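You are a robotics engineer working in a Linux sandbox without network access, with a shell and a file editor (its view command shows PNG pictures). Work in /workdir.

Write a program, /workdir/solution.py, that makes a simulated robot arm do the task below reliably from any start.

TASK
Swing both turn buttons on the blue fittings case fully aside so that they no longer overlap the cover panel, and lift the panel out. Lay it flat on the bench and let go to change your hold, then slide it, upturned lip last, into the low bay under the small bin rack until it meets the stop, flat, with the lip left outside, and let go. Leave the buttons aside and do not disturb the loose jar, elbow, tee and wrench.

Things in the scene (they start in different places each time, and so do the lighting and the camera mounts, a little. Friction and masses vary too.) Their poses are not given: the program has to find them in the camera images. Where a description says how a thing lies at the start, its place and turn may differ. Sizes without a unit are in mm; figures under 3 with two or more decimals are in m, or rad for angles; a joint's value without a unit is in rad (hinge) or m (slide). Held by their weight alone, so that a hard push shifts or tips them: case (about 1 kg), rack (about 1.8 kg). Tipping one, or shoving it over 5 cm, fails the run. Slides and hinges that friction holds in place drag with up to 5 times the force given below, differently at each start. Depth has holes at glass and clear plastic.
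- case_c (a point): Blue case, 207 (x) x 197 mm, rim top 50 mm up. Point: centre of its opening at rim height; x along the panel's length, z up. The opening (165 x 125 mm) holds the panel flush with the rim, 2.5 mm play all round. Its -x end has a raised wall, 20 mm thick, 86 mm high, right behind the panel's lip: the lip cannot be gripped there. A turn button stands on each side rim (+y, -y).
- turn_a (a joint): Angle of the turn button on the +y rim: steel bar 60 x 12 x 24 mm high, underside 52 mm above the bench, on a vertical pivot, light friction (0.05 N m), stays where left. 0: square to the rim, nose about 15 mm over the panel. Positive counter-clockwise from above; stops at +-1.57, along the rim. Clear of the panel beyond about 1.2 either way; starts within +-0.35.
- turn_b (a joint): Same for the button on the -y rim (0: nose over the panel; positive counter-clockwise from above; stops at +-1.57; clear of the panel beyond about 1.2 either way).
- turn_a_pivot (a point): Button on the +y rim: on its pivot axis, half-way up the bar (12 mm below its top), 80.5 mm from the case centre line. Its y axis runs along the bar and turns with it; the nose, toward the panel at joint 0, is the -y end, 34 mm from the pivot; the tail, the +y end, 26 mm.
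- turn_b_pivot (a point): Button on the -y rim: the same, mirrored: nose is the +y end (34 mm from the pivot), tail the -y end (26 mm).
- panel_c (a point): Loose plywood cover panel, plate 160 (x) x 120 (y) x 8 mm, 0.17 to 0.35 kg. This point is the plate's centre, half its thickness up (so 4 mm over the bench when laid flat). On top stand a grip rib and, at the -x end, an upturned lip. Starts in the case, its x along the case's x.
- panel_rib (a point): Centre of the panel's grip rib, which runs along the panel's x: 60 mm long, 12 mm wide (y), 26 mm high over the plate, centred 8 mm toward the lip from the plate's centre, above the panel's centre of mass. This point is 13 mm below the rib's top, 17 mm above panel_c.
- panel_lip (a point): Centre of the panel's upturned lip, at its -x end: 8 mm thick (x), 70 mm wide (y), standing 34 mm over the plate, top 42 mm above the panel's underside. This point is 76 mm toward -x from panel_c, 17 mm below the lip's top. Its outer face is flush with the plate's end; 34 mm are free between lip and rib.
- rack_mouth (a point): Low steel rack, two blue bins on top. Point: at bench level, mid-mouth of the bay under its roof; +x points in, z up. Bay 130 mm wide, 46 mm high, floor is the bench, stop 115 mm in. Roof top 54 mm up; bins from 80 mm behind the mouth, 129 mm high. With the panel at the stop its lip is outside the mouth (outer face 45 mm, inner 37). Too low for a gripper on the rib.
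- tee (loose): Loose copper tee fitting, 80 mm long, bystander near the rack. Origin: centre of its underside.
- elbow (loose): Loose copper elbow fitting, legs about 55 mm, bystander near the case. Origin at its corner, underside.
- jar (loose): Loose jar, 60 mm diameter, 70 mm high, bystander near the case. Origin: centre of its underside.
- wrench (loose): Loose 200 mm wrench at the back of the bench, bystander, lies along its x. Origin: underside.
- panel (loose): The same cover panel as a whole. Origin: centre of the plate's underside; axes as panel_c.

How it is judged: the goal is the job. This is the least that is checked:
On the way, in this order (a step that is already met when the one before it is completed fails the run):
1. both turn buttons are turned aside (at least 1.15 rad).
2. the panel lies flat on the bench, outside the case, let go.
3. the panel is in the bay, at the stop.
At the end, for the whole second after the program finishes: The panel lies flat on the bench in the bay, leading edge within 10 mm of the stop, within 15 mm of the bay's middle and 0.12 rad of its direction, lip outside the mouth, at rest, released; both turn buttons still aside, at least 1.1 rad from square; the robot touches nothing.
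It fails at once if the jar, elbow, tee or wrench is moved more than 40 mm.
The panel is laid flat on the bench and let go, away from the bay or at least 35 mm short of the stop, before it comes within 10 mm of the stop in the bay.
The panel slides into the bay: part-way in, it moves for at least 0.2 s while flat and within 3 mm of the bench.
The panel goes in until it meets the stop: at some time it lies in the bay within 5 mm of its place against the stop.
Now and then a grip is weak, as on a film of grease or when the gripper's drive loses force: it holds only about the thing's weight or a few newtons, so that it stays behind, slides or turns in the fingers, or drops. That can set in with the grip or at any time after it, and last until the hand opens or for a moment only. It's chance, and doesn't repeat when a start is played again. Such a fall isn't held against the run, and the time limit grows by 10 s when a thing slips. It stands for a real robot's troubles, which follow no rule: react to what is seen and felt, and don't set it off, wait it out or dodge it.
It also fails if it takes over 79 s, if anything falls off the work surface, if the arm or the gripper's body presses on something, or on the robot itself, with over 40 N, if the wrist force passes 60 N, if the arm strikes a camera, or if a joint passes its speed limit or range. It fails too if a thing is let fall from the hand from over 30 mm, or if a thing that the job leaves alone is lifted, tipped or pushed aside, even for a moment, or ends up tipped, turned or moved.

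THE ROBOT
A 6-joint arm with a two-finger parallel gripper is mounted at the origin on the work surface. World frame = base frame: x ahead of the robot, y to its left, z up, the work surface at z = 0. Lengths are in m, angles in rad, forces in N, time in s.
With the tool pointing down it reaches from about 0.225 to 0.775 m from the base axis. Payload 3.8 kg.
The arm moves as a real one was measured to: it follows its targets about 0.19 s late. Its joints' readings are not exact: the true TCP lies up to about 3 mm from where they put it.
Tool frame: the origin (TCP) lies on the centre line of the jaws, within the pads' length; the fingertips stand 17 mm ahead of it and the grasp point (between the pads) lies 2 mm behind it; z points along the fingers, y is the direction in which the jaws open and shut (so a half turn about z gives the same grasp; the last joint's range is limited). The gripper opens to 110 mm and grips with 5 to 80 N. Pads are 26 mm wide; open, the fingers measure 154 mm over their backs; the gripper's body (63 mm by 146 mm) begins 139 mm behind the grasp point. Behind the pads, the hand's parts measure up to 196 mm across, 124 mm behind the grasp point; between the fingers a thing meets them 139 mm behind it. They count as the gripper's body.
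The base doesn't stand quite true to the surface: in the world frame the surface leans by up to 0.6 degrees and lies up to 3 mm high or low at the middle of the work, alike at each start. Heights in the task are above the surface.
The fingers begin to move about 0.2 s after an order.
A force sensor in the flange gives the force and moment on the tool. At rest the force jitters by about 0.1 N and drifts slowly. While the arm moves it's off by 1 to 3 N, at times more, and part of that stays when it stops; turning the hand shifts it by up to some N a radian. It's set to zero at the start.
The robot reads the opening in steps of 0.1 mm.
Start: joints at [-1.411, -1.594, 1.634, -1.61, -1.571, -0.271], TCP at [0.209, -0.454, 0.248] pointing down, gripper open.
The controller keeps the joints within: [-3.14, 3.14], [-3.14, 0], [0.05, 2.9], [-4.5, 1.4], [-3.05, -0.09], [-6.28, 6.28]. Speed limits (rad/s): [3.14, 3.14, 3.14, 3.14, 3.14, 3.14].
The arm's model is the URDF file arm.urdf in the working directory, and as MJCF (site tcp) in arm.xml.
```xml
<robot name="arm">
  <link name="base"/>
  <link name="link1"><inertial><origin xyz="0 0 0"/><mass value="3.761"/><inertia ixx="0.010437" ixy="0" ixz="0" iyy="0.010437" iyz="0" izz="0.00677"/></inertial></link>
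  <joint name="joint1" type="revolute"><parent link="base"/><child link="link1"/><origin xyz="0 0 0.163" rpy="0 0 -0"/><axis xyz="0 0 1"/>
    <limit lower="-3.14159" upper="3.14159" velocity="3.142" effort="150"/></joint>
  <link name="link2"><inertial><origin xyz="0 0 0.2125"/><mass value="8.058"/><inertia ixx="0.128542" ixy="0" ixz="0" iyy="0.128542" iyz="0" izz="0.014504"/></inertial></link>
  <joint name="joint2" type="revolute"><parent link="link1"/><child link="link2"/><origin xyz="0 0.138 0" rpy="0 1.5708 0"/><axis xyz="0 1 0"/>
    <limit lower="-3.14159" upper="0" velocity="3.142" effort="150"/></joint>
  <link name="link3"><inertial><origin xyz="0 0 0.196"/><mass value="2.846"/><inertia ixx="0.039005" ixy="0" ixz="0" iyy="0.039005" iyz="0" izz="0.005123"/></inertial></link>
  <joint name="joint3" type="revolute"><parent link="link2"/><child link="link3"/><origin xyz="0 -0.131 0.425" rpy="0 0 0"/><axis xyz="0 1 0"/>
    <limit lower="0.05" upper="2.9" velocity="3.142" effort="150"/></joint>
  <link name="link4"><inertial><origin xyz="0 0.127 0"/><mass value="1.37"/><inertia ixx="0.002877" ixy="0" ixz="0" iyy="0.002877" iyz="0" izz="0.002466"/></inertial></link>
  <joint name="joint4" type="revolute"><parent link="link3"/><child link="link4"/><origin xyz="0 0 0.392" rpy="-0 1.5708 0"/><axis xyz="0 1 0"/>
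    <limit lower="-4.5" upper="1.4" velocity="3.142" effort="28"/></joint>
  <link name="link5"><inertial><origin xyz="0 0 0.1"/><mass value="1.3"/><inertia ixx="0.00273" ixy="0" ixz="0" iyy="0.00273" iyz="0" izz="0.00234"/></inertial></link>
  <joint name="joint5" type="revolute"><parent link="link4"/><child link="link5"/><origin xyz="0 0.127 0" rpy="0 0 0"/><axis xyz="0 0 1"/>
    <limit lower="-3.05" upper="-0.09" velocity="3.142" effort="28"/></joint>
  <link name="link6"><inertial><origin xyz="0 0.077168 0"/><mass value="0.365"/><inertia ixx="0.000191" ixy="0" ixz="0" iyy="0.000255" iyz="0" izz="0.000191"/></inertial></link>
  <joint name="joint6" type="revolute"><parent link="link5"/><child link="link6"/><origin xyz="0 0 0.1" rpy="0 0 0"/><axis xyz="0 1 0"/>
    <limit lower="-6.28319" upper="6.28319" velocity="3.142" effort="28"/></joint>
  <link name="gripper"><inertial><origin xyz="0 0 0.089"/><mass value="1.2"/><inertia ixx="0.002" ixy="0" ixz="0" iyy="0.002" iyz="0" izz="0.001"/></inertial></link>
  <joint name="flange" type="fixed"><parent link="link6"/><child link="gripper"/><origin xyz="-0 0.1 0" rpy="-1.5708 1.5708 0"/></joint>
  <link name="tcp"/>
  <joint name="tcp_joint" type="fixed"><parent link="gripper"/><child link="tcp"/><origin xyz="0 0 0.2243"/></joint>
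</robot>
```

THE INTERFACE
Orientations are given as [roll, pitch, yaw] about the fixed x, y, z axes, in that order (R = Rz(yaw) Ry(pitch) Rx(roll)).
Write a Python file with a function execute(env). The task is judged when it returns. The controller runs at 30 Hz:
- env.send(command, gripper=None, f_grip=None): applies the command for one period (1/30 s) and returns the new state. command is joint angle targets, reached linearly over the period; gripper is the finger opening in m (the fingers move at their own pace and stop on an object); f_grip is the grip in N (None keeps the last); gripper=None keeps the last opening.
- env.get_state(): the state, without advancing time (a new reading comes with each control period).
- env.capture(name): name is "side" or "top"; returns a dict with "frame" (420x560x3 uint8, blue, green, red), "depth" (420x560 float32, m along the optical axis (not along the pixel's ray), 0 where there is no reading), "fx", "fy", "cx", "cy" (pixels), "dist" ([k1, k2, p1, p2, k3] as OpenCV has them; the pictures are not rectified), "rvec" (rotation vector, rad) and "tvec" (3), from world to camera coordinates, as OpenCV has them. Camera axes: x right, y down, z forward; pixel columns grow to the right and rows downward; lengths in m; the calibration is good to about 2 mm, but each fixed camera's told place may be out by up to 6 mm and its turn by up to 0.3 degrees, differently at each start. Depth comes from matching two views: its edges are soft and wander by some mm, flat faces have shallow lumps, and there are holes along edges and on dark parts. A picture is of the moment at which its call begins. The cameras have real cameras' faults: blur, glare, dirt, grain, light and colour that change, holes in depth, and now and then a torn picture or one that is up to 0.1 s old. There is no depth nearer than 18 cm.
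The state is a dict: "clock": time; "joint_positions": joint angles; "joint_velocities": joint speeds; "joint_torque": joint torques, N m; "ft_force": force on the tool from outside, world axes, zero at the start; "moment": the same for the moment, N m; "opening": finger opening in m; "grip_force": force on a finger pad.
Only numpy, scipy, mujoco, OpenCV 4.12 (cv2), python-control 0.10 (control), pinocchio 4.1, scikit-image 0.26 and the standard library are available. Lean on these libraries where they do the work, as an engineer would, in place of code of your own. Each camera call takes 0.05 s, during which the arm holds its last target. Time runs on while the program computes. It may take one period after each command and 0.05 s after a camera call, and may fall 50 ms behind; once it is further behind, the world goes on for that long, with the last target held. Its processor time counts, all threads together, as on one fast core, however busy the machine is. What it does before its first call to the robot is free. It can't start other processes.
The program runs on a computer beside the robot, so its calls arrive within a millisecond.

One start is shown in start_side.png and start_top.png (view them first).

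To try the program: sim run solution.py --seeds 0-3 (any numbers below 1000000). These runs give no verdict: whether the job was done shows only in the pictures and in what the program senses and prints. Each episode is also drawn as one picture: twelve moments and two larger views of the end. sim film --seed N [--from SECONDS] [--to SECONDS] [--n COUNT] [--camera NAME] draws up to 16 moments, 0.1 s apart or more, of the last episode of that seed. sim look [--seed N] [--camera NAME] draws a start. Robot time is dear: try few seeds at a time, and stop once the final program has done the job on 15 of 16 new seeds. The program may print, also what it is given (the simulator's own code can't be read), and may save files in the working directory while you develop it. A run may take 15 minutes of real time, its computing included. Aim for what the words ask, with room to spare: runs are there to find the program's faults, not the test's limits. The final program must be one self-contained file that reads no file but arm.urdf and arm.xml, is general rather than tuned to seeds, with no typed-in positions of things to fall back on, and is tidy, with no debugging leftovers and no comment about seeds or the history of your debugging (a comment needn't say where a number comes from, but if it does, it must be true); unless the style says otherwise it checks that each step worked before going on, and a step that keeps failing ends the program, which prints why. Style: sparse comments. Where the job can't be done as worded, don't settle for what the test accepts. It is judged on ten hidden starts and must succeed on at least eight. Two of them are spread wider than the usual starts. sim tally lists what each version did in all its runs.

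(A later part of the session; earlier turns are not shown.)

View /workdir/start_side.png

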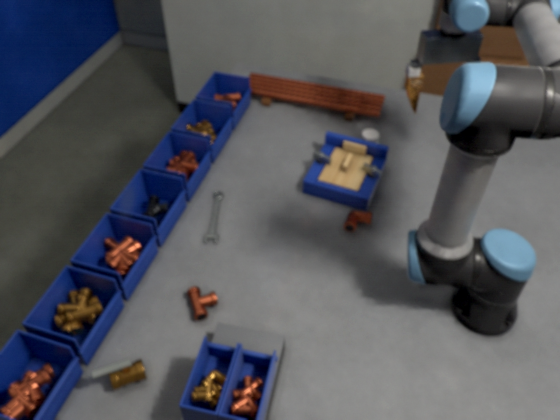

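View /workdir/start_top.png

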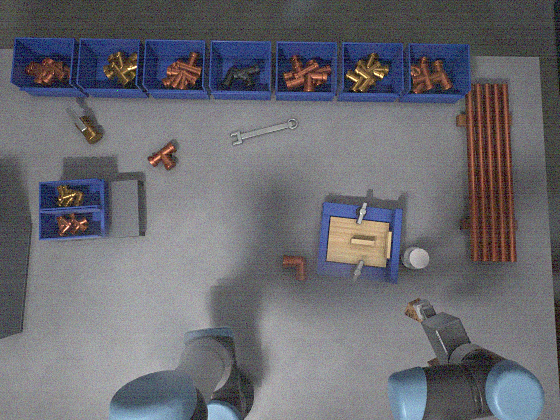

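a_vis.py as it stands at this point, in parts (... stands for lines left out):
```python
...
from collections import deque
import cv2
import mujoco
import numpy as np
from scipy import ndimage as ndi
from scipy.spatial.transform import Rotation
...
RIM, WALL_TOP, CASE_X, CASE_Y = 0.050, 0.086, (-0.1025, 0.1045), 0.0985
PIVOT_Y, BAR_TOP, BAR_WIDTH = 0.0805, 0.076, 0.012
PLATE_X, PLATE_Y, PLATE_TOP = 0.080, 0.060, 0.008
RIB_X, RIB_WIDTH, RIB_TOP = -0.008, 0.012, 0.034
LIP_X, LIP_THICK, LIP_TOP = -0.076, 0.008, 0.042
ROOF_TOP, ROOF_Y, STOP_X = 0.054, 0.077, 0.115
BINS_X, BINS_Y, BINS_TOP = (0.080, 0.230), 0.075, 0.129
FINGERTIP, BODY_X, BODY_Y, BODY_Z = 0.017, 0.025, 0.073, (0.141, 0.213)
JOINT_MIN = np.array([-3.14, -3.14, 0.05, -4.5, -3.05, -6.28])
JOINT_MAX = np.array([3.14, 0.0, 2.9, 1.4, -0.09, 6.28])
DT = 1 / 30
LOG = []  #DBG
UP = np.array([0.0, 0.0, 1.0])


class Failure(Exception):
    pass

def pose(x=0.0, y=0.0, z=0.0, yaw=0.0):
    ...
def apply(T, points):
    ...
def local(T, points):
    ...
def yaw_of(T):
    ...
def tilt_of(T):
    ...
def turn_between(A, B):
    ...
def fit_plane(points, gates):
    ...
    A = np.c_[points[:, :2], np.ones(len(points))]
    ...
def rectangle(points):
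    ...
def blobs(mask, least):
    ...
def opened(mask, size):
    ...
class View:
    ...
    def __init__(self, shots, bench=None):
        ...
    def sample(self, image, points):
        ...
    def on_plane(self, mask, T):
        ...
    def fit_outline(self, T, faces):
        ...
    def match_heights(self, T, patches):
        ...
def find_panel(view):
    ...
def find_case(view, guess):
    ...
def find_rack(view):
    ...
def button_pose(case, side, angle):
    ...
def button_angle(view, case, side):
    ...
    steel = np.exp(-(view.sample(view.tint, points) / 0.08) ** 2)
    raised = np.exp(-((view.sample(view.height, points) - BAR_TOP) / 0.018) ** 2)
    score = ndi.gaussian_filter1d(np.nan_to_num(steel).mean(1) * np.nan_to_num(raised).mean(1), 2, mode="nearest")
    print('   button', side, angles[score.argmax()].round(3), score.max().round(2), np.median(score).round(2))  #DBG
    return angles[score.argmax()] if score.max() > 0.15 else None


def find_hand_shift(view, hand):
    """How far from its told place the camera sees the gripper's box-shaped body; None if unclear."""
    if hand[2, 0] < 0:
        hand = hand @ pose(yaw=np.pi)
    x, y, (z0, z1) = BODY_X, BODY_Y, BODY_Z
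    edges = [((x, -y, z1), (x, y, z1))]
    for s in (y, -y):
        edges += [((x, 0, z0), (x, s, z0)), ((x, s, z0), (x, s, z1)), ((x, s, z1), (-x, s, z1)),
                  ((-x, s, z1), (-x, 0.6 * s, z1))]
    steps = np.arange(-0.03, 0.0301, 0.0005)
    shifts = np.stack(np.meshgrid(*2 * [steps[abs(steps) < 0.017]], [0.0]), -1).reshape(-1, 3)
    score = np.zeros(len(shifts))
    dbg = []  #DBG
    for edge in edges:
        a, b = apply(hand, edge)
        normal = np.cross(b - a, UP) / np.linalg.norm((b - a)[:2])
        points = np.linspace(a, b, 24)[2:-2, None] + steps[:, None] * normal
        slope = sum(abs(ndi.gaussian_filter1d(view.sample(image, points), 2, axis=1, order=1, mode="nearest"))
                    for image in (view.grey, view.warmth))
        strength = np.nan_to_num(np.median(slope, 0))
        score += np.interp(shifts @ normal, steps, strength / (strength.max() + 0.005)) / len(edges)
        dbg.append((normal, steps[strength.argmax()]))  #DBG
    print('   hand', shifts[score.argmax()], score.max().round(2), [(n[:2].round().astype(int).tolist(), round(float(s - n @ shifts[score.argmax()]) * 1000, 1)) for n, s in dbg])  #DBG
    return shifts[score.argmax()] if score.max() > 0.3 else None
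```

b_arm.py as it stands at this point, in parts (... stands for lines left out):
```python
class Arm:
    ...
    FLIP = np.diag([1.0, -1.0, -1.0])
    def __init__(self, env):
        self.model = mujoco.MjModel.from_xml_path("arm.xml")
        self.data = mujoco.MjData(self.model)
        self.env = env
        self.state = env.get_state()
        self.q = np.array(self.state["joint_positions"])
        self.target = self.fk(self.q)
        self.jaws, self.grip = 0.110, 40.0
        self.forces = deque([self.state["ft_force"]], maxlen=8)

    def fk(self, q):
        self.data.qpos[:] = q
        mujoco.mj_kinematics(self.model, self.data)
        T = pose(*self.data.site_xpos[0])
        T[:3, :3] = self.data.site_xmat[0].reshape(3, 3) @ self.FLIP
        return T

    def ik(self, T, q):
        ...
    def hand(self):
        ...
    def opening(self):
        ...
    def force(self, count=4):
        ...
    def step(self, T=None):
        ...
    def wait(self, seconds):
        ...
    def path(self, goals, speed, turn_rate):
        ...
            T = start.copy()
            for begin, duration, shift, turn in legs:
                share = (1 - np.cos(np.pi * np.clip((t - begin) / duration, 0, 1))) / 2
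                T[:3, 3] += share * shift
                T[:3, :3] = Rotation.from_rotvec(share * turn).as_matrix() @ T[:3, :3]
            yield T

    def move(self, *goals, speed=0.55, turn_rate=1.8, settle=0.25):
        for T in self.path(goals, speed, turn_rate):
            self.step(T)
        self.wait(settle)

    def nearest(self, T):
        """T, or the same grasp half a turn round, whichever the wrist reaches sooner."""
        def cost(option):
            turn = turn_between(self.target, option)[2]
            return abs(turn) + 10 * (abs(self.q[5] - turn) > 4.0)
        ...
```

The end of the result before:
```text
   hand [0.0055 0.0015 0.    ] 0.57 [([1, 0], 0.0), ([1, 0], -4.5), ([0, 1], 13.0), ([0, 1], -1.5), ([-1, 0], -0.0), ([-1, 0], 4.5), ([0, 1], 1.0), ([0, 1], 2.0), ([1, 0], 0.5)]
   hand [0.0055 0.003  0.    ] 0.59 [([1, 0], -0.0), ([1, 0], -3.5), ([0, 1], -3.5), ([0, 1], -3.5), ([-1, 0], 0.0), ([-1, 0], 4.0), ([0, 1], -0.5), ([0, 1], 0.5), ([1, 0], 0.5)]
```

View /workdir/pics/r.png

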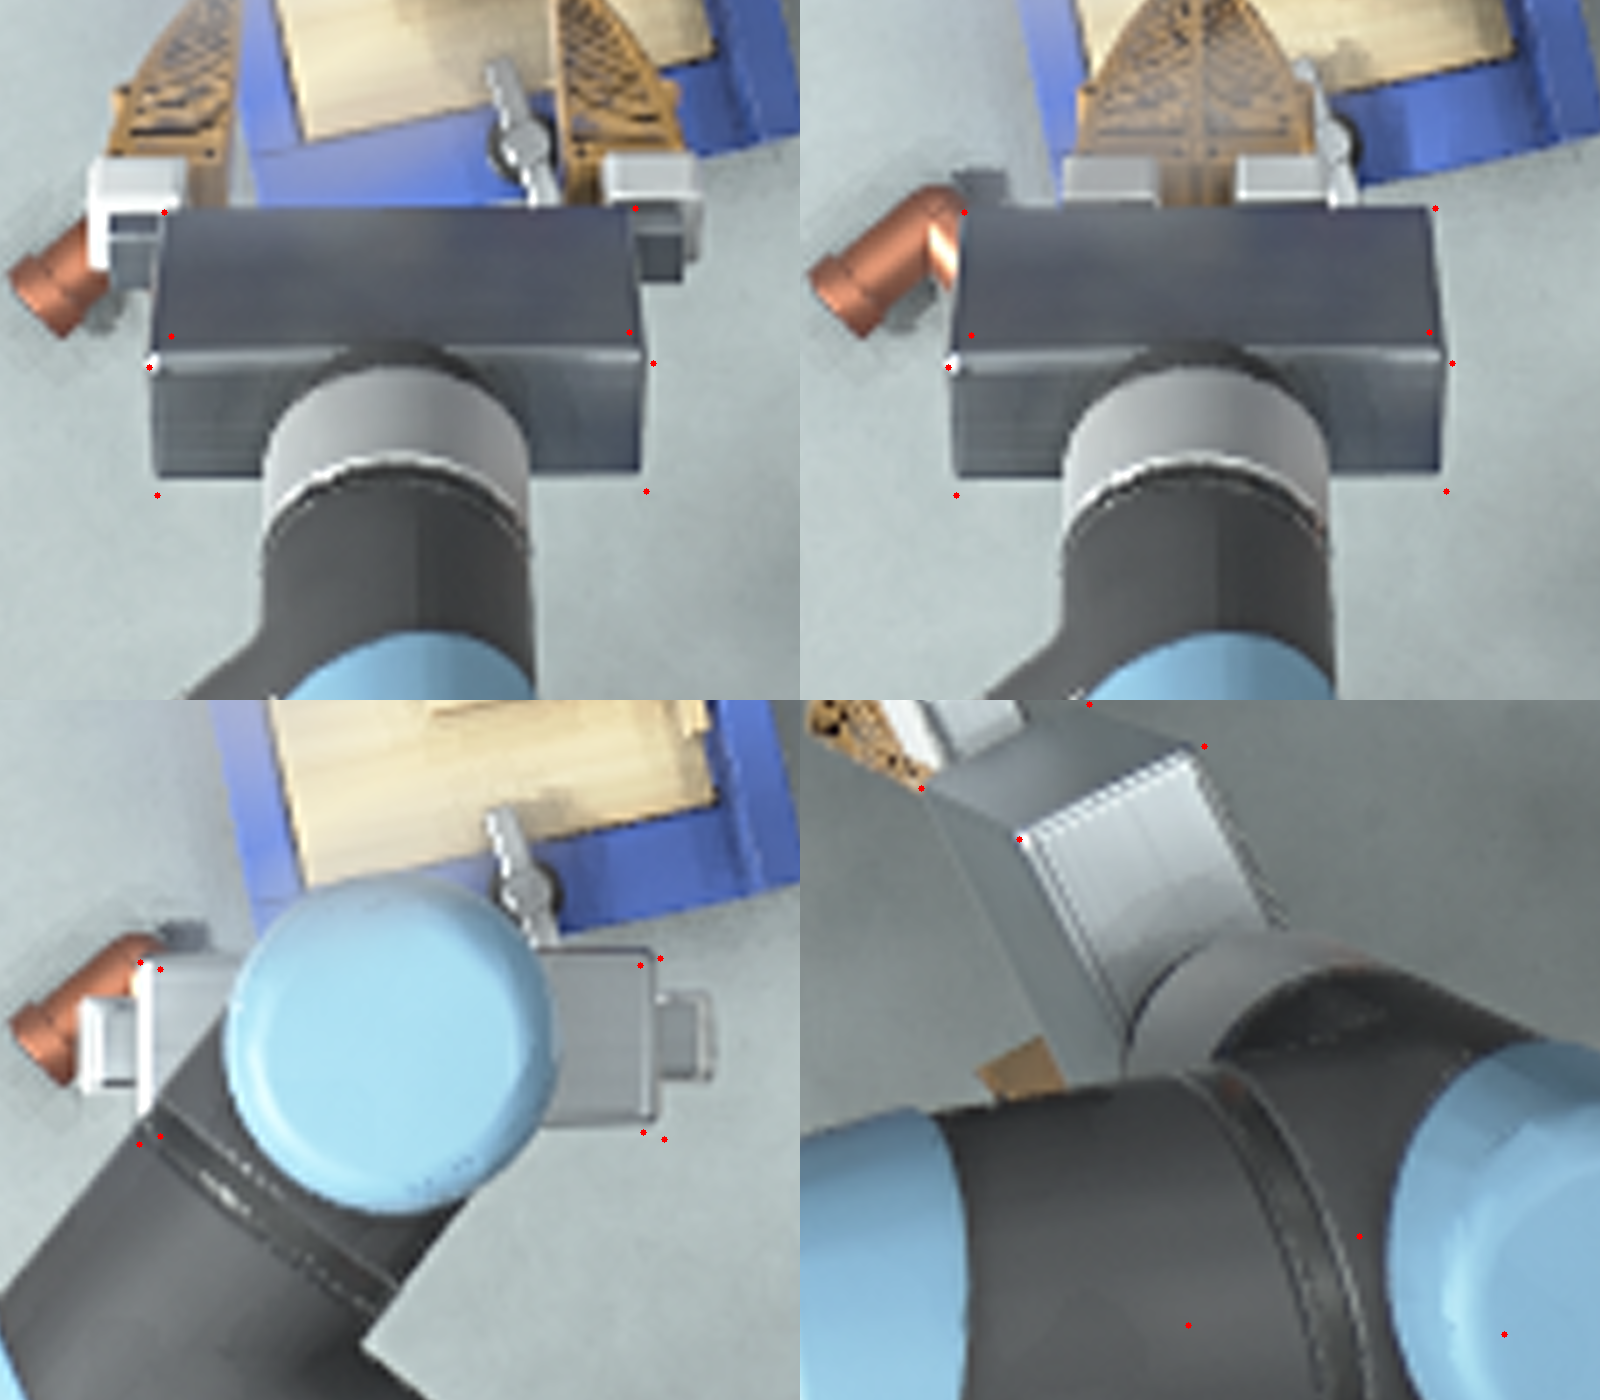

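```bash
cd /workdir; python3 - <<'E'
s=open('a_vis.py').read()
s=s.replace("FINGERTIP, BODY_X, BODY_Y, BODY_Z = 0.017, 0.025, 0.073, (0.141, 0.213)","BODY_X, BODY_Y, BODY_Z = 0.0236, 0.072, (0.1424, 0.2116)  # gripper housing, less its rounded edges\nFINGERTIP = 0.017")
s=s[:s.index('def find_hand_shift')]+'''def find_hand_shift(view, hand):
    """How far from its told place the camera sees the tilted gripper's housing; None if unclear."""
    if hand[2, 0] < 0:
        hand = hand @ pose(yaw=np.pi)
    x, (z0, z1) = BODY_X, BODY_Z
    steps = np.arange(-0.03, 0.0301, 0.0005)
    normals, strengths = [], []
    for y in (BODY_Y, -BODY_Y):
        outline = apply(hand, [(x, 0, z0), (x, y, z0), (x, y, z1), (-x, y, z1), (-x, 0.6 * y, z1)])
        for a, b in zip(outline, outline[1:]):
            normals.append(np.cross(b - a, UP) / np.linalg.norm((b - a)[:2]))
            points = np.linspace(a, b, 24)[2:-2, None] + steps[:, None] * normals[-1]
            slope = sum(abs(ndi.gaussian_filter1d(view.sample(image, points), 3, axis=1, order=1, mode="nearest"))
                        for image in (view.grey, view.warmth))
            strength = np.nan_to_num(np.median(slope, 0))
            strengths.append(strength / (strength.max() + 0.005))
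    normals, strengths = np.array(normals), np.array(strengths)
    shifts = np.stack(np.meshgrid(*2 * [steps[abs(steps) < 0.016]], [0.0]), -1).reshape(-1, 3)
    score = np.mean([np.interp(shifts @ n, steps, s) for n, s in zip(normals, strengths)], 0)
    strengths *= abs(steps - (normals @ shifts[score.argmax()])[:, None]) < 0.004
    weight, gap = np.minimum(strengths.max(1), 0.5), steps[strengths.argmax(1)]
    shift = np.linalg.lstsq(normals * weight[:, None], gap * weight, rcond=None)[0]
    print('   hand', shift.round(4), score.max().round(2), ((gap - normals @ shift) * 1000).round(1), strengths.max(1).round(2))  #DBG
    return shift if score.max() > 0.35 else None


def find_stowed_panel(view, guess):
    """Pose of the panel from the end that stays outside the bay."""
    x, y, warmth = PLATE_X, PLATE_Y, np.maximum(view.warmth, -0.1)
    T, fit = view.fit_outline(guess, [((-x, 0.03), (-x, -0.03), 0, LIP_TOP, warmth)] + [
        (a, b, 0, PLATE_TOP, warmth) for a, b in (
            ((-x, -y), (-0.04, -y)), ((-0.04, y), (-x, y)), ((-x, y), (-x, 0.04)), ((-x, -0.04), (-x, -y)))])
    print('   stowed', view.dbg, round(fit, 2))  #DBG
    return T if fit > 0.6 else None


def free_lane(view, rack):
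    """Length of clear bench in front of the bay."""
    x, y, _ = local(rack, view.points[opened(view.height > 0.012, 3)]).T
    return -x[(x < -0.025) & (abs(y) < PLATE_Y + 0.004)].max(initial=-1)
'''
open('a_vis.py','w').write(s)
s=open('b_arm.py').read()
s=s.replace("        self.env = env\n","        self.env = env\n        self.base = np.eye(4)\n")
s=s.replace("@ self.FLIP\n        return T\n","""@ self.FLIP
        return self.base @ T
""")
s=s.replace("    def fk(self","""    def place_base(self, base):
        self.base = base
        self.target = self.fk(self.q)

    def fk(self""")
s=s.replace('''    def move(self, *goals, speed=0.55, turn_rate=1.8, settle=0.25):
        for T in self.path(goals, speed, turn_rate):
            self.step(T)
        self.wait(settle)
''','''    def move(self, *goals, speed=0.55, turn_rate=1.8, settle=0.0, until=None):
        """True if the move was completed, False if `until` cut it short."""
        for T in self.path(goals, speed, turn_rate):
            self.step(T)
            if until and until():
                return False
        self.wait(settle)
        return True

    def feel(self, goal, speed, limit):
        """Creep straight to the goal's position; False if a force over `limit` stood in the way."""
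        start, rest = self.target, self.force()
        shift = goal[:3, 3] - start[:3, 3]
        distance = np.linalg.norm(shift) + 1e-9
        for t in np.arange(DT, distance / speed + 0.25, DT):
            self.step(pose(*shift * min(t * speed / distance, 1)) @ start)
            if (rest - self.force(1)) @ shift / distance > limit:
                self.halt()
                return False
        return True

    def halt(self):
        self.step(pose(*self.hand[:3, 3] - self.target[:3, 3]) @ self.target)

    def close(self, width, force):
        """True if the jaws now hold something of this width firmly."""
        self.grip = force
        while self.jaws > 0:
            self.jaws = max(self.jaws - 0.07 * DT, 0.0)
            self.step()
        self.wait(0.35)
        print(f"   close t={self.state['clock']:.1f}", round(self.opening, 4), round(self.state['grip_force'], 1))  #DBG
        return self.holds(width) and self.state["grip_force"] > 0.5 * force

    def holds(self, width):
        return 0.3 * width < self.opening < width + 0.004

    def release(self, jaws):
        self.jaws = jaws
        for _ in range(30):
            self.step()
            if self.opening > jaws - 0.003:
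                break

    def hides(self, q, eye, points):
        """Whether the arm, as a chain of balls, would stand between the eye and any of the points."""
        hand = self.fk(q)
        joints = apply(self.base, self.data.xpos[2:])
        elbow = joints[1] + 0.131 * self.data.xmat[2].reshape(3, 3)[:, 1]
        links = [(joints[0], elbow, 0.07), (elbow, joints[1], 0.08), (joints[-1], hand[:3, 3], 0.04),
                 (*apply(hand, [(0, -0.05, 0.17), (0, 0.05, 0.17)]), 0.05)]
        links += [(a, b, 0.06) for a, b in zip(joints[1:], joints[2:])]
        sight = (points - eye) / np.linalg.norm(points - eye, axis=1, keepdims=True)
        return any(np.linalg.norm(np.cross(np.linspace(a, b, 8)[:, None] - eye, sight), axis=2).min() < radius
                   for a, b, radius in links)
''')
open('b_arm.py','w').write(s)
E
cat > c_job.py <<'E'


class Job:
    ATTEMPTS = 4
    TRAVEL_Z = 0.175
    GRASP_Z = PLATE_TOP + 0.007 + FINGERTIP
    SEATED = pose(STOP_X - PLATE_X)

    def __init__(self, env):
        self.env, self.arm = env, Arm(env)
        self.view = self.case = self.rack = self.panel = self.spot = None
        self.angles = {}

    def say(self, text):
        print(f"[{self.arm.state['clock']:5.1f} s] {text}")

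    def snap(self, count=5):
        shots = [self.env.capture("top") for _ in range(count)]
        SHOTS.append((self.arm.state['clock'], shots, self.arm.hand))  #DBG
        self.view = View(shots, self.view and self.view.bench)
        self.arm.step()
        return self.view

    def above(self, T, z=TRAVEL_Z):
        return pose(z=max(z - T[2, 3], 0)) @ T

    def look(self, *regions):
        """Picture the regions (pose, x0, x1, half width) from the nearest arm pose that leaves them in view."""
        arm = self.arm
        points = np.vstack([apply(T, [(x, y, 0.03) for x in np.linspace(x0, x1, 4) for y in (-half, 0, half)])
                            for T, x0, x1, half in regions])
        here = self.above(arm.target)
        options = [pose(r * np.cos(a), r * np.sin(a), self.TRAVEL_Z, yaw_of(here))
                   for r in (0.32, 0.42, 0.52, 0.62) for a in np.arange(-1.2, 1.35, 0.15)]
        for option in sorted(options, key=lambda T: np.linalg.norm(T[:3, 3] - here[:3, 3])):
            if np.linalg.norm(np.linspace(here[:2, 3], option[:2, 3], 10)[1:], axis=1).min() < 0.27:
                continue
            q = arm.ik(option, arm.q)
            if q is not None and not arm.hides(q, self.view.eye, points):
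                arm.move(here, option, settle=0.2)
                return self.snap()
        raise Failure("no arm pose leaves the camera a clear view")

    def retry_picture(self, read, what):
        """Apply `read` to the latest view, taking new pictures while it finds nothing."""
        for _ in range(self.ATTEMPTS):
            result = read(self.view)
            if result is not None:
                return result
            self.snap(8)
        raise Failure(f"cannot make out {what}")

    def read_case(self):
        self.panel = self.retry_picture(find_panel, "the panel")
        self.case = self.retry_picture(lambda view: find_case(view, self.panel), "the case")
        for side in (1, -1):
            self.angles[side] = self.retry_picture(lambda view: button_angle(view, self.case, side), "a button")

    def survey(self):
        self.snap(8)
        self.read_case()
        self.rack = self.retry_picture(find_rack, "the rack")
        room = free_lane(self.view, self.rack) - 2 * PLATE_X
        print('   room', room)  #DBG
        if room < 0.008:
            raise Failure("no room to lay the panel in front of the bay")
        self.spot = self.rack @ pose(-PLATE_X - min(room / 2, 0.02))

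    def calibrate(self):
        """Show the hand to the camera, so that the arm can work in the camera's coordinates."""
        arm = self.arm
        arm.jaws = 0.0
        for ahead, aside, tilt in ((0.1, 0, 0.7), (0.1, 0.06, 0.55), (0.14, -0.06, 0.8)):
            T = pose(self.view.eye[0] + ahead, self.view.eye[1] + aside, 0.14)
            T[:3, :3] = Rotation.from_rotvec([0, -tilt, 0]).as_matrix()
            arm.move(arm.nearest(T), settle=0.45)
            shift = find_hand_shift(self.snap(), arm.hand)
            if shift is not None:
                a, b, _ = self.view.bench
                middle = (self.case[:3, 3] + self.rack[:3, 3]) / 2
                lean = pose(*middle)
                lean[:3, :3] = Rotation.from_rotvec([-b, a, 0]).as_matrix()
                arm.place_base(lean @ pose(*shift - middle))
                return
        raise Failure("cannot make out the gripper")

    def turn_button(self, side):
        arm, angle = self.arm, self.angles[side]
        grasp = arm.nearest(button_pose(self.case, side, angle) @ pose(z=RIM + 0.009 + FINGERTIP, yaw=np.pi / 2))
        arm.jaws = 0.038
        arm.move(self.above(arm.target, 0.125), self.above(grasp, 0.125), grasp @ pose(z=0.024), settle=0.15)
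        if arm.feel(grasp, 0.04, 8) and arm.close(BAR_WIDTH, 40):
            turned = grasp @ pose(yaw=np.copysign(1.55, angle) - angle)
            arm.move(turned, turn_rate=1.6, settle=0.1, until=lambda: not arm.holds(BAR_WIDTH))
        arm.release(0.032)

    def turn_buttons(self):
        pending = [1, -1]
        for _ in range(self.ATTEMPTS):
            for side in pending:
                self.turn_button(side)
            self.look((self.case, *CASE_X, 0.11))
            self.read_case()
            self.say(f"buttons at {self.angles[1]:.2f} and {self.angles[-1]:.2f} rad")
            pending = [side for side, angle in self.angles.items() if abs(angle) < 1.35]
            if not pending:
                return
        raise Failure("a turn button will not go aside")

    def lift_panel(self):
        """Take the panel by its rib; gives the hand's pose in the panel's frame, or None."""
        arm = self.arm
        grasp = arm.nearest(self.panel @ pose(RIB_X, 0, self.GRASP_Z))
        ready = grasp @ pose(z=0.026)
        arm.jaws = 0.036
        arm.move(self.above(ready, 0.14), ready, settle=0.15)
        if arm.feel(grasp, 0.04, 8) and arm.close(RIB_WIDTH, 60):
            if not arm.feel(pose(z=0.02) @ grasp, 0.035, 11):
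                arm.feel(grasp, 0.02, 14)
            elif arm.holds(RIB_WIDTH):
                return np.linalg.inv(self.panel) @ grasp
        return None

    def carry_panel(self, hold):
        arm = self.arm
        down = self.spot @ hold
        high = self.GRASP_Z + WALL_TOP + 0.015
        if not arm.move(self.above(arm.target, high), self.above(down, high), down @ pose(z=0.022),
                        speed=0.4, turn_rate=1.2, settle=0.3, until=lambda: not arm.holds(RIB_WIDTH)):
            return
        arm.feel(down @ pose(z=-0.008), 0.016, 6)
        print('   down', local(down, arm.hand[:3, 3]).round(4))  #DBG
        if arm.hand[2, 3] > down[2, 3] + 0.005:  # it has slipped: ease the grip and let the bench level it
            arm.grip = 5
            arm.wait(0.3)
            arm.feel(down, 0.016, 8)
        arm.wait(0.1)

    def locate_panel(self, *regions):
        self.panel = find_panel(self.look(*regions))
        if self.panel is None:
            self.look((self.case, -0.14, 0.2, 0.14), (self.spot, -0.2, 0.1, 0.14), *regions)
            self.panel = self.retry_picture(find_panel, "the panel")

    def panel_is_staged(self):
        offset = np.linalg.inv(self.spot) @ self.panel
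        return (np.all(abs(offset[:3, 3]) < [0.025, 0.025, 0.004])
                and abs(yaw_of(offset)) < 0.2 and tilt_of(offset) < 0.04)

    def lay_panel(self):
        arm = self.arm
        for _ in range(self.ATTEMPTS):
            hold = self.lift_panel()
            if hold is not None:
                self.carry_panel(hold)
            arm.release(0.034)
            self.locate_panel((pose(*arm.target[:2, 3], 0, yaw_of(arm.target)), -0.1, 0.1, 0.08))
            if self.panel_is_staged():
                self.say("panel lies flat in front of the bay")
                return
            self.say("panel did not arrive in front of the bay")
        raise Failure("cannot bring the panel to the bench in front of the bay")

    def push(self, line):
        """Slide the held panel to the hand pose `line` and a little beyond, until something stops it.

        Gives how far short of `line` it ended, and the moment about the vertical that the contact made.
        """
        arm, axes = self.arm, self.rack[:3, :3]
        offset = (arm.target[:3, 3] - line[:3, 3]) @ axes
        rest, twist = arm.force(8) @ axes, arm.state["moment"][2]
        drags = deque([0.0] * 10, maxlen=30)
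        speed, held = 0.0, 0
        while held < 8:
            x = offset[0]
            wanted = 0.008 if x > -0.006 else 0.018 if abs(x + STOP_X - 0.002) < 0.008 or x > -0.014 else 0.05
            speed += np.clip(wanted - speed, -0.2 * DT, 0.2 * DT)
            offset[0] = min(x + speed * DT, 0.009)
            held += offset[0] == x
            load = arm.force(3) @ axes - rest
            offset[1:] += 0.0015 * DT * (load - np.clip(load, -2.5, 2.5))[1:]
            offset[2] = np.clip(offset[2], -0.002, 0.0015)
            arm.step(pose(*axes @ offset) @ line)
            drags.append(-load[0])
            if drags[-1] > np.median(drags) + 4.5 or drags[-1] > 12:
                arm.halt()
                break
        print('   push', offset.round(4), load.round(1), np.median(drags).round(1), held)  #DBG
        return (line[:3, 3] - arm.hand[:3, 3]) @ axes[:, 0], arm.state["moment"][2] - twist

    def slide_panel(self):
        """Take the panel by its lip and slide it in; gives where it should now lie."""
        arm, panel = self.arm, self.panel
        grasp = arm.nearest(panel @ pose(LIP_X, 0, self.GRASP_Z + 0.001, np.pi / 2))
        arm.jaws = 0.026
        arm.move(self.above(grasp, 0.15), grasp @ pose(z=0.033), settle=0.15)
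        if arm.feel(grasp, 0.04, 8) and arm.close(LIP_THICK, 50):
            hold = np.linalg.inv(panel) @ grasp
            line = self.rack @ self.SEATED
            depth = local(line, panel[:3, 3])[0]
            if depth < -STOP_X:
                depth = min(depth, -STOP_X - 0.004)
            for _ in range(3):
                arm.move(line @ pose(depth) @ hold, speed=0.05, turn_rate=0.4, settle=0.35)
                short, twist = self.push(line @ hold)
                self.say(f"push ended {short * 1000:.1f} mm short of the expected stop")
                if short < STOP_X - 0.02:
                    break
                line, depth = line @ pose(y=-np.copysign(0.004, twist)), -short - 0.006  # a corner caught the mouth
            panel = arm.hand @ np.linalg.inv(hold)
        arm.release(0.024)
        return pose(*panel[:2, 3], 0, yaw_of(panel))

    def stow_panel(self):
        for _ in range(self.ATTEMPTS):
            guess = self.slide_panel()
            view = self.look((guess, -0.1, 0.08, 0.07), (self.rack, 0, BINS_X[1], 0.08))
            rack = find_rack(view)
            self.rack = self.rack if rack is None else rack
            self.panel = self.retry_picture(lambda view: find_stowed_panel(view, guess), "the panel's lip end")
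            offset = np.linalg.inv(self.rack @ self.SEATED) @ self.panel
            x, y, yaw = *offset[:2, 3], yaw_of(offset)
            self.say(f"panel seen {-x * 1000:.1f} mm from the stop, {y * 1000:.1f} mm off middle, {yaw:.3f} rad askew")
            if x > -0.003 and abs(y) < 0.01 and abs(yaw) < 0.09:
                return
        raise Failure("the panel will not go in to the stop")


def execute(env):
    job = Job(env)
    try:
        job.survey()
        job.calibrate()
        job.turn_buttons()
        job.lay_panel()
        job.stow_panel()
        job.say("done")
    except Failure as reason:
        job.say(f"giving up: {reason}")
    import pickle; name = 'data/r_%d.pkl' % int(abs(SHOTS[0][1][0]['tvec'][0]) * 1e6); pickle.dump((SHOTS, np.array(LOG), job.rack), open(name, 'wb')); print(name)  #DBG
E
sed -i 's/^LOG = \[\]  #DBG/LOG, SHOTS = [], []  #DBG/' a_vis.py
cat > mk.sh <<'E'
cat a_vis.py b_arm.py c_job.py > dev.py; grep -v '#DBG' dev.py > solution.py
E
sh mk.sh; time sim run dev.py --seeds 0-1
```

```text
seed 0: ran (38.57 s)
  peaks (forces smoothed over 0.04 s; joint_speed as a share of its limit): {'wrist_N': 24.06, 'joint_speed': 0.61}
  printed:
       panel [-0.5, -0.0, -0.5, -1.0, -0.5] 0.98 1.0 0.019 0.0487 [ 0.5336 -0.1739  0.042 ] 1.7724
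       case [-1.0, -1.5, -1.0, -1.5] 0.98 [ 0.5343 -0.1752  0.    ] 1.7738
       button 1 0.15 0.4 0.04
       button -1 0.075 0.39 0.04
       rack [-0.5, -0.8, -0.5, -1.0, -0.5] 0.99 [0.4849 0.2796 0.    ] 1.3179
       room 0.12539166266232346
       hand [0.0036 0.0011 0.    ] 0.89 [-0.1 -0.6 -0.6  0.1 -0.4  0.4  0.9 -0.1] [0.9  0.94 0.92 0.95 0.94 0.94 0.94 0.93]
       close t=5.5 0.0098 40.0
       close t=11.2 0.0097 40.0
       panel [-0.5, -0.0, -0.5, -1.0, -1.0] 1.0 1.0 0.014 0.0488 [ 0.5311 -0.1739  0.042 ] 1.7718
       case [-1.0, -1.5, -1.0, -1.5] 0.99 [ 0.5319 -0.175   0.    ] 1.7723
       button 1 1.5 0.53 0.05
       button -1 1.525 0.59 0.05
    [ 15.1 s] buttons at 1.50 and 1.52 rad
       close t=18.2 0.0096 60.0
       down [-0.0001  0.0003 -0.0008]
       panel [-0.0, -0.0, -0.0, -1.0, -1.5] 1.0 0.98 0.019 0.0067 [0.4604 0.1793 0.    ] 1.3178
    [ 25.4 s] panel lies flat in front of the bay
       close t=29.2 0.0052 50.0
       push [0.009 0.    0.   ] [-4.   0.3 -0.8] 2.3 8
    [ 35.1 s] push ended -8.4 mm short of the expected stop
       rack [-0.5, -0.8, -0.5, -1.0, -0.5] 0.99 [0.4862 0.2825 0.    ] 1.3206
       stowed [0.5, -0.5, -0.0, -0.5, -0.3] 1.0
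    [ 37.3 s] panel seen -2.7 mm from the stop, -0.5 mm off middle, 0.002 rad askew
    [ 37.3 s] done
    data/r_150794.pkl
seed 1: ran (37.63 s)
  peaks (forces smoothed over 0.04 s; joint_speed as a share of its limit): {'wrist_N': 29.43, 'joint_speed': 0.64}
  printed:
       panel [-0.5, -0.0, -0.5, -0.5, -0.5] 0.96 1.0 0.009 0.0497 [ 0.5768 -0.1794  0.042 ] 2.2597
       case [-0.5, -0.5, -0.5, -0.5] 0.97 [ 0.5767 -0.1799  0.    ] 2.2623
       button 1 -0.25 0.49 0.02
       button -1 0.325 0.51 0.04
       rack [-0.0, -0.5, -0.0, -0.0, -0.0] 1.0 [0.4    0.2068 0.    ] 1.5886
       room 0.1222465798898573
       hand [-0.005   0.0075  0.    ] 0.75 [ 0.5 -1.5  0.5  0.   0.5  1.   0.  -0. ] [0.92 0.89 0.93 0.74 0.87 0.81 0.82 0.73]
       close t=5.5 0.0098 40.0
       close t=10.8 0.0098 40.0
       panel [-0.5, -0.0, -0.5, -0.5, -0.5] 1.0 1.0 0.002 0.0495 [ 0.5754 -0.1792  0.042 ] 2.2698
       case [-0.5, -0.5, -0.5, -0.5] 0.99 [ 0.5753 -0.1797  0.    ] 2.2733
       button 1 -1.525 0.52 0.04
       button -1 1.575 0.53 0.04
    [ 14.3 s] buttons at -1.53 and 1.57 rad
       close t=17.4 0.0096 60.0
       down [-0.     -0.0005 -0.0017]
       panel [0.5, 0.5, 0.5, 0.5, 1.5] 1.0 1.0 0.032 0.0078 [0.4012 0.1051 0.    ] 1.5921
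    [ 24.5 s] panel lies flat in front of the bay
       close t=28.3 0.0058 50.0
       push [ 0.009   0.     -0.0007] [-3.4 -0.8 -2.3] 3.5 8
    [ 34.2 s] push ended -8.5 mm short of the expected stop
       rack [-0.0, -0.5, -0.0, -0.0, -0.0] 1.0 [0.4007 0.2139 0.    ] 1.5952
       stowed [-0.0, 0.5, 0.5, -0.0, -0.0] 1.0
    [ 36.3 s] panel seen -1.8 mm from the stop, 0.6 mm off middle, -0.003 rad askew
    [ 36.3 s] done
    data/r_128526.pkl
seed 0 drawn, picture: /workdir/pics/film_11_0.png
seed 1 drawn, picture: /workdir/pics/film_11_1.png
2 run

real	0m46.018s
user	0m0.025s
sys	0m0.008s
```

View /workdir/pics/film_11_1.png

```bash
cd /workdir; cat > lg.py <<'E'
import pickle,sys,numpy as np
np.set_printoptions(precision=2,suppress=True,linewidth=200,threshold=100000)
S,L,R=pickle.load(open(f'data/r_{sys.argv[1]}.pkl','rb'))
a,b,k=map(float,sys.argv[2:5]);L=L[(L[:,0]>a)&(L[:,0]<b)][::int(k)]
print('t  target xyz | hand xyz | F (rack frame) | Mz | jaws open grip')
print(np.c_[L[:,0],(L[:,1:4]-R[:3,3])@R[:3,:3]*1000,(L[:,5:8]-R[:3,3])@R[:3,:3]*1000,L[:,9:12]@R[:3,:3],L[:,14],L[:,15:17]*1000,L[:,17]])
E
cat > pl.py <<'E'
import pickle,sys,numpy as np,cv2
rows=[]
for n in sys.argv[1:]:
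    S,L,R=pickle.load(open(f'data/r_{n}.pkl','rb'));im=np.full((400,1900,3),255,np.uint8);k=1880/L[-1,0]
    for f in range(-30,31,5):cv2.line(im,(0,200-f*6),(1900,200-f*6),(225,)*3 if f else (150,)*3)
    for t in range(0,int(L[-1,0]),2):cv2.line(im,(int(t*k),0),(int(t*k),400),(225,)*3);cv2.putText(im,str(t),(int(t*k),395),0,.4,(0,0,0))
    F=L[:,9:12]@R[:3,:3]
    for y,c in((F[:,0],(0,0,255)),(F[:,1],(0,160,0)),(F[:,2],(255,0,0)),(L[:,17]/2,(0,200,255)),(L[:,16]*500-30,(200,0,200)),(L[:,7]*100-30,(0,0,0))):
        cv2.polylines(im,[np.c_[L[:,0]*k,200-y*6].astype(np.int32)],False,c,1,cv2.LINE_AA)
    rows.append(im)
cv2.imwrite('pics/p.png',np.vstack(rows))
E
python3 pl.py 150794 128526; python3 lg.py 128526 28 35 3
```

View /workdir/pics/p.png

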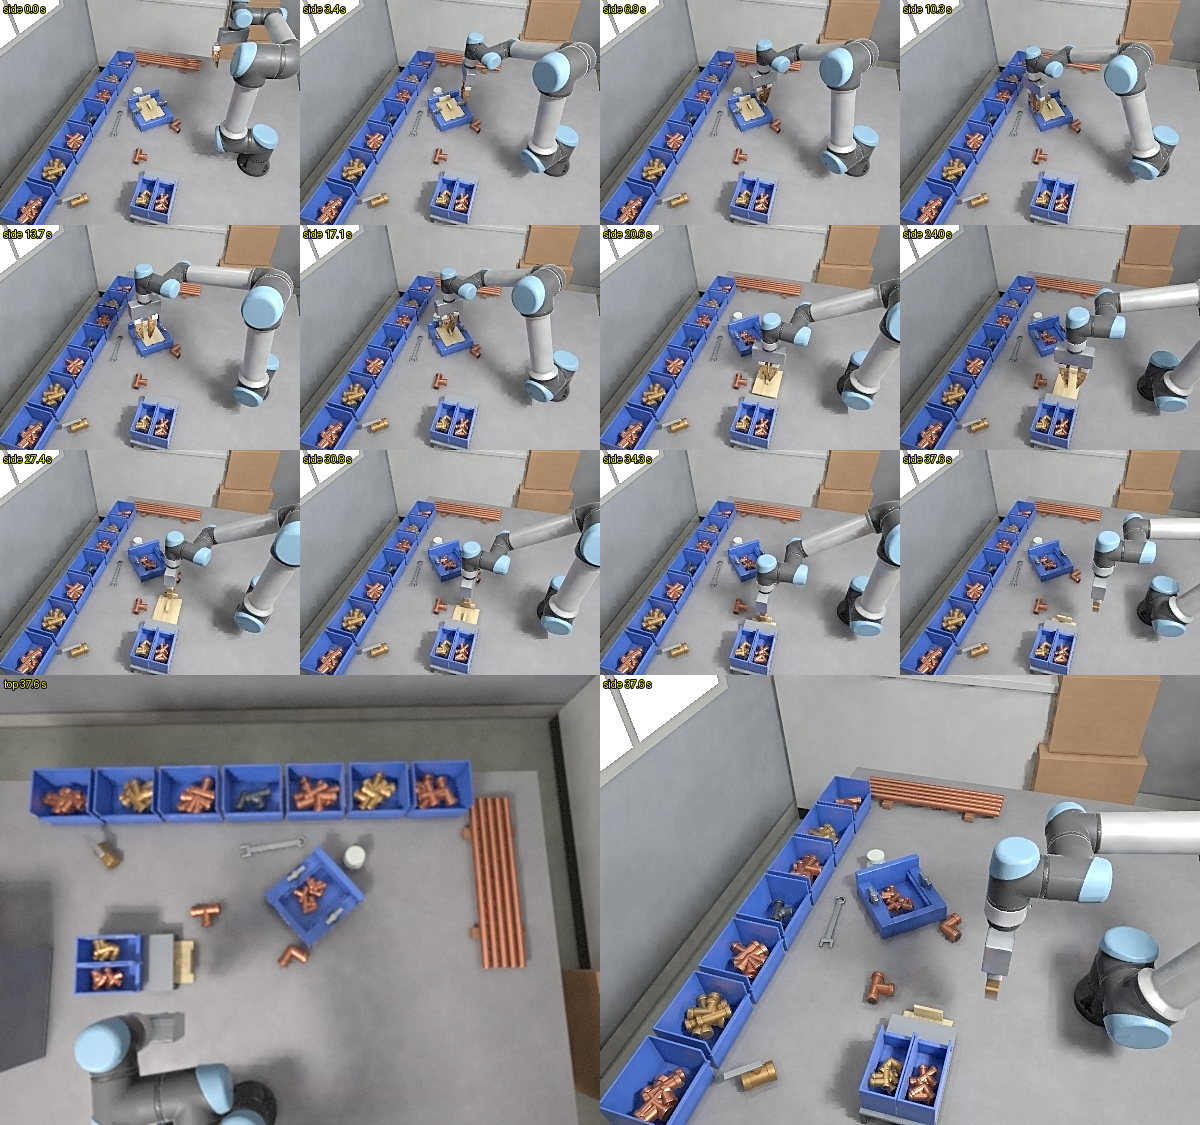

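```text
t  target xyz | hand xyz | F (rack frame) | Mz | jaws open grip
[[  28.02 -184.77    2.37   33.   -184.78    2.38   32.99    1.75    8.08    0.78    0.02    0.      9.56    0.28]
 [  28.12 -184.77    2.37   33.   -184.83    2.37   33.01    3.6     7.41    0.73    0.03    0.      5.76   50.  ]
 [  28.22 -184.77    2.37   33.   -184.82    2.36   33.01    3.95    7.5     0.39    0.03    0.      5.76   50.  ]
 [  28.32 -184.77    2.29   33.   -184.8     2.39   32.99    3.41    7.13    0.58    0.02    0.      5.76   50.  ]
 [  28.42 -184.77    2.07   33.   -184.79    2.33   33.02    3.46    8.01    1.      0.05    0.      5.76   50.  ]
 [  28.52 -184.77    2.07   33.   -184.77    2.21   33.01    3.26    7.98    1.32    0.05    0.      5.76   50.  ]
 [  28.62 -184.77    2.07   33.   -184.79    2.14   33.01    3.76    8.03    0.92    0.04    0.      5.76   50.  ]
 [  28.72 -184.77    2.07   33.   -184.8     2.12   33.01    3.48    8.16    0.97    0.04    0.      5.76   50.  ]
 [  28.82 -183.44    2.07   33.   -184.77    2.08   33.02    2.95    7.97    0.31    0.04    0.      5.76   50.  ]
 [  28.92 -180.11    2.04   33.   -184.17    2.07   33.01    2.85    7.52   -0.82    0.02    0.      5.76   50.  ]
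 [  29.02 -175.22    2.01   33.   -182.13    2.06   32.99    2.87    7.03   -0.26    0.04    0.      5.76   50.  ]
 [  29.12 -170.22    1.98   33.   -178.55    2.04   32.99    3.42    6.97   -1.33    0.03    0.      5.76   50.  ]
 [  29.22 -165.88    1.95   33.   -174.11    2.04   32.95    3.01    8.22   -1.06    0.01    0.      5.76   50.  ]
 [  29.32 -163.51    1.93   33.   -169.66    2.03   32.94    2.74    8.39   -1.3     0.      0.      5.76   50.  ]
 [  29.42 -161.71    1.92   33.   -166.17    2.03   32.92    3.17    7.44   -1.89    0.01    0.      5.76   50.  ]
 [  29.52 -159.91    1.91   33.   -163.65    2.03   32.92    3.42    7.42   -1.18    0.02    0.      5.76   50.  ]
 [  29.62 -158.11    1.9    33.   -161.58    2.03   32.9     2.81    7.67   -2.04    0.      0.      5.76   50.  ]
 [  29.72 -156.31    1.89   32.96 -159.7     2.03   32.89    2.62    7.9    -1.77    0.      0.      5.76   50.  ]
 [  29.82 -154.51    1.87   32.9  -157.85    1.97   32.92    2.77    8.13   -2.12    0.01    0.      5.76   50.  ]
 [  29.92 -152.71    1.86   32.85 -156.07    1.97   32.86    2.47    7.74   -0.92    0.02    0.      5.76   50.  ]
 [  30.02 -149.57    1.84   32.85 -154.23    1.91   32.87    2.38    8.07   -0.78    0.01    0.      5.76   50.  ]
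 [  30.12 -144.75    1.81   32.85 -151.77    1.91   32.82    2.69    8.42   -0.31    0.01    0.      5.76   50.  ]
 [  30.22 -139.75    1.78   32.85 -148.11    1.86   32.83    3.76    7.33   -1.57    0.03    0.      5.76   50.  ]
 [  30.32 -134.75    1.74   32.85 -143.66    1.83   32.82    2.99    8.46   -1.36    0.01    0.      5.76   50.  ]
 [  30.42 -129.75    1.71   32.85 -138.83    1.82   32.79    3.42    6.59   -1.82    0.02    0.      5.76   50.  ]
 [  30.52 -124.75    1.68   32.84 -133.91    1.81   32.77    3.04    7.41   -1.85    0.01    0.      5.76   50.  ]
 [  30.62 -119.75    1.64   32.8  -128.89    1.82   32.72    2.43    7.61   -1.67   -0.      0.      5.76   50.  ]
 [  30.72 -114.75    1.61   32.78 -123.93    1.76   32.72    3.68    7.61   -1.92    0.02    0.      5.76   50.  ]
 [  30.82 -109.75    1.58   32.75 -118.93    1.74   32.69    2.18    7.28   -1.81    0.01    0.      5.76   50.  ]
 [  30.92 -104.75    1.54   32.73 -113.93    1.7    32.66    2.58    7.07   -2.51    0.01    0.      5.76   50.  ]
 [  31.02  -99.75    1.51   32.65 -108.93    1.65   32.64    2.31    7.92   -2.37    0.      0.      5.76   50.  ]
 [  31.12  -94.75    1.48   32.55 -103.93    1.61   32.6     3.13    7.83   -1.4     0.01    0.      5.76   50.  ]
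 [  31.22  -89.75    1.44   32.52  -98.97    1.55   32.56    2.84    7.77   -0.47    0.01    0.      5.76   49.99]
 [  31.32  -84.75    1.41   32.52  -93.98    1.49   32.52    2.69    8.28   -0.94    0.      0.      5.76   49.99]
 [  31.42  -79.75    1.38   32.52  -88.98    1.42   32.52    2.67    7.64    0.46    0.01    0.      5.76   49.99]
 [  31.52  -74.75    1.34   32.52  -83.98    1.42   32.48    3.12    8.11   -0.96    0.01    0.      5.76   49.99]
 [  31.62  -69.75    1.31   32.52  -78.96    1.4    32.47    3.64    8.05   -1.01    0.02    0.      5.76   49.99]
 [  31.72  -64.75    1.28   32.51  -73.95    1.43   32.42    2.89    8.4    -1.44    0.01    0.      5.76   49.99]
 [  31.82  -59.98    1.25   32.47  -68.96    1.37   32.43    3.14    8.41   -0.99    0.      0.      5.76   49.99]
 [  31.92  -56.98    1.23   32.46  -64.11    1.35   32.39    3.8     6.99   -2.81    0.02    0.      5.76   49.99]
 [  32.02  -55.18    1.21   32.39  -60.15    1.38   32.34    3.53    7.32   -1.68    0.01    0.      5.76   49.99]
 [  32.12  -53.6     1.2    32.38  -57.35    1.31   32.35    2.81    7.74   -2.03    0.01    0.      5.76   49.99]
 [  32.22  -52.8     1.2    32.35  -55.28    1.27   32.33    2.55    8.33   -0.74   -0.      0.      5.76   49.99]
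 [  32.32  -52.      1.19   32.35  -53.89    1.26   32.32    2.61    8.32   -0.32    0.02    0.      5.76   49.99]
 [  32.42  -51.2     1.19   32.35  -52.89    1.23   32.33    3.46    8.18   -0.16    0.02    0.      5.76   49.99]
 [  32.52  -50.4     1.18   32.35  -52.      1.25   32.29    3.16    8.5    -0.32    0.03    0.      5.76   49.99]
 [  32.62  -49.6     1.18   32.35  -51.16    1.25   32.3     2.83    8.63   -0.61   -0.      0.      5.76   49.99]
 [  32.72  -48.8     1.17   32.35  -50.34    1.22   32.32    2.97    8.38    0.08    0.01    0.      5.76   49.99]
 [  32.82  -48.      1.17   32.35  -49.53    1.25   32.29    3.51    7.77   -0.97    0.02    0.      5.76   49.99]
 [  32.92  -47.2     1.16   32.35  -48.73    1.24   32.29    2.66    7.45   -0.86    0.02    0.      5.76   49.99]
 [  33.02  -46.4     1.16   32.35  -47.94    1.24   32.26    2.45    8.22   -0.41    0.01    0.      5.76   49.99]
 [  33.12  -45.6     1.15   32.35  -47.15    1.23   32.28    1.6     8.98   -0.77   -0.01    0.      5.76   49.99]
 [  33.22  -44.8     1.15   32.35  -46.59    1.26   32.26    0.36    8.67   -0.16   -0.05    0.      5.76   49.99]
 [  33.32  -44.      1.14   32.35  -45.85    1.2    32.28   -0.14    7.82   -1.1    -0.01    0.      5.76   49.99]
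 [  33.42  -43.2     1.13   32.35  -45.06    1.19   32.27   -0.23    7.97   -1.58    0.      0.      5.76   49.99]
 [  33.52  -42.4     1.13   32.35  -44.27    1.2    32.27    0.19    8.28   -1.29    0.01    0.      5.76   49.99]
 [  33.62  -41.6     1.12   32.35  -43.47    1.16   32.28    0.05    8.32   -1.19    0.01    0.      5.76   49.99]
 [  33.72  -40.8     1.12   32.35  -42.66    1.18   32.27    0.03    7.41   -1.33    0.01    0.      5.76   49.99]
 [  33.82  -40.      1.11   32.35  -41.85    1.18   32.26    0.38    7.82   -1.58    0.01    0.      5.76   49.99]
 [  33.92  -39.2     1.11   32.34  -41.07    1.19   32.26    0.14    8.39   -1.31    0.01    0.      5.76   49.99]
 [  34.02  -39.11    1.11   32.34  -40.29    1.19   32.25   -0.15    7.46   -1.81   -0.      0.      5.76   49.99]
 [  34.12  -39.11    1.11   32.33  -39.81    1.18   32.25    0.26    7.67   -1.19    0.01    0.      5.76   49.99]
 [  34.22  -39.11    1.11   32.33  -39.63    1.19   32.24   -0.18    7.67   -1.27    0.      0.      5.76   49.99]
 [  34.32  -39.11    1.11   32.33  -39.57    1.2    32.22   -0.22    7.44   -1.11    0.01   24.      5.76   49.99]
 [  34.42  -39.11    1.11   32.33  -39.54    1.19   32.24   -0.08    7.81   -1.02    0.01   24.      5.76   49.99]
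 [  34.52  -39.11    1.11   32.33  -39.14    1.11   32.32    2.76    7.47    0.41   -0.     24.     20.7     0.  ]
 [  34.62  -39.11    1.11   34.95  -39.13    1.1    32.36    3.06    7.69    0.58    0.01   24.     23.58    0.  ]
 [  34.72  -39.11    1.11   48.16  -39.14    1.28   33.77    2.88    7.82   -1.76    0.01   24.     23.97    0.  ]
 [  34.82  -39.11    1.11   70.46  -39.14    1.37   40.93    3.22    7.16   -1.53    0.01   24.     23.97    0.  ]
 [  34.92  -39.11    1.11   98.2   -39.14    1.06   56.13    2.91    7.88   -1.21    0.02   24.     23.97    0.  ]]
```

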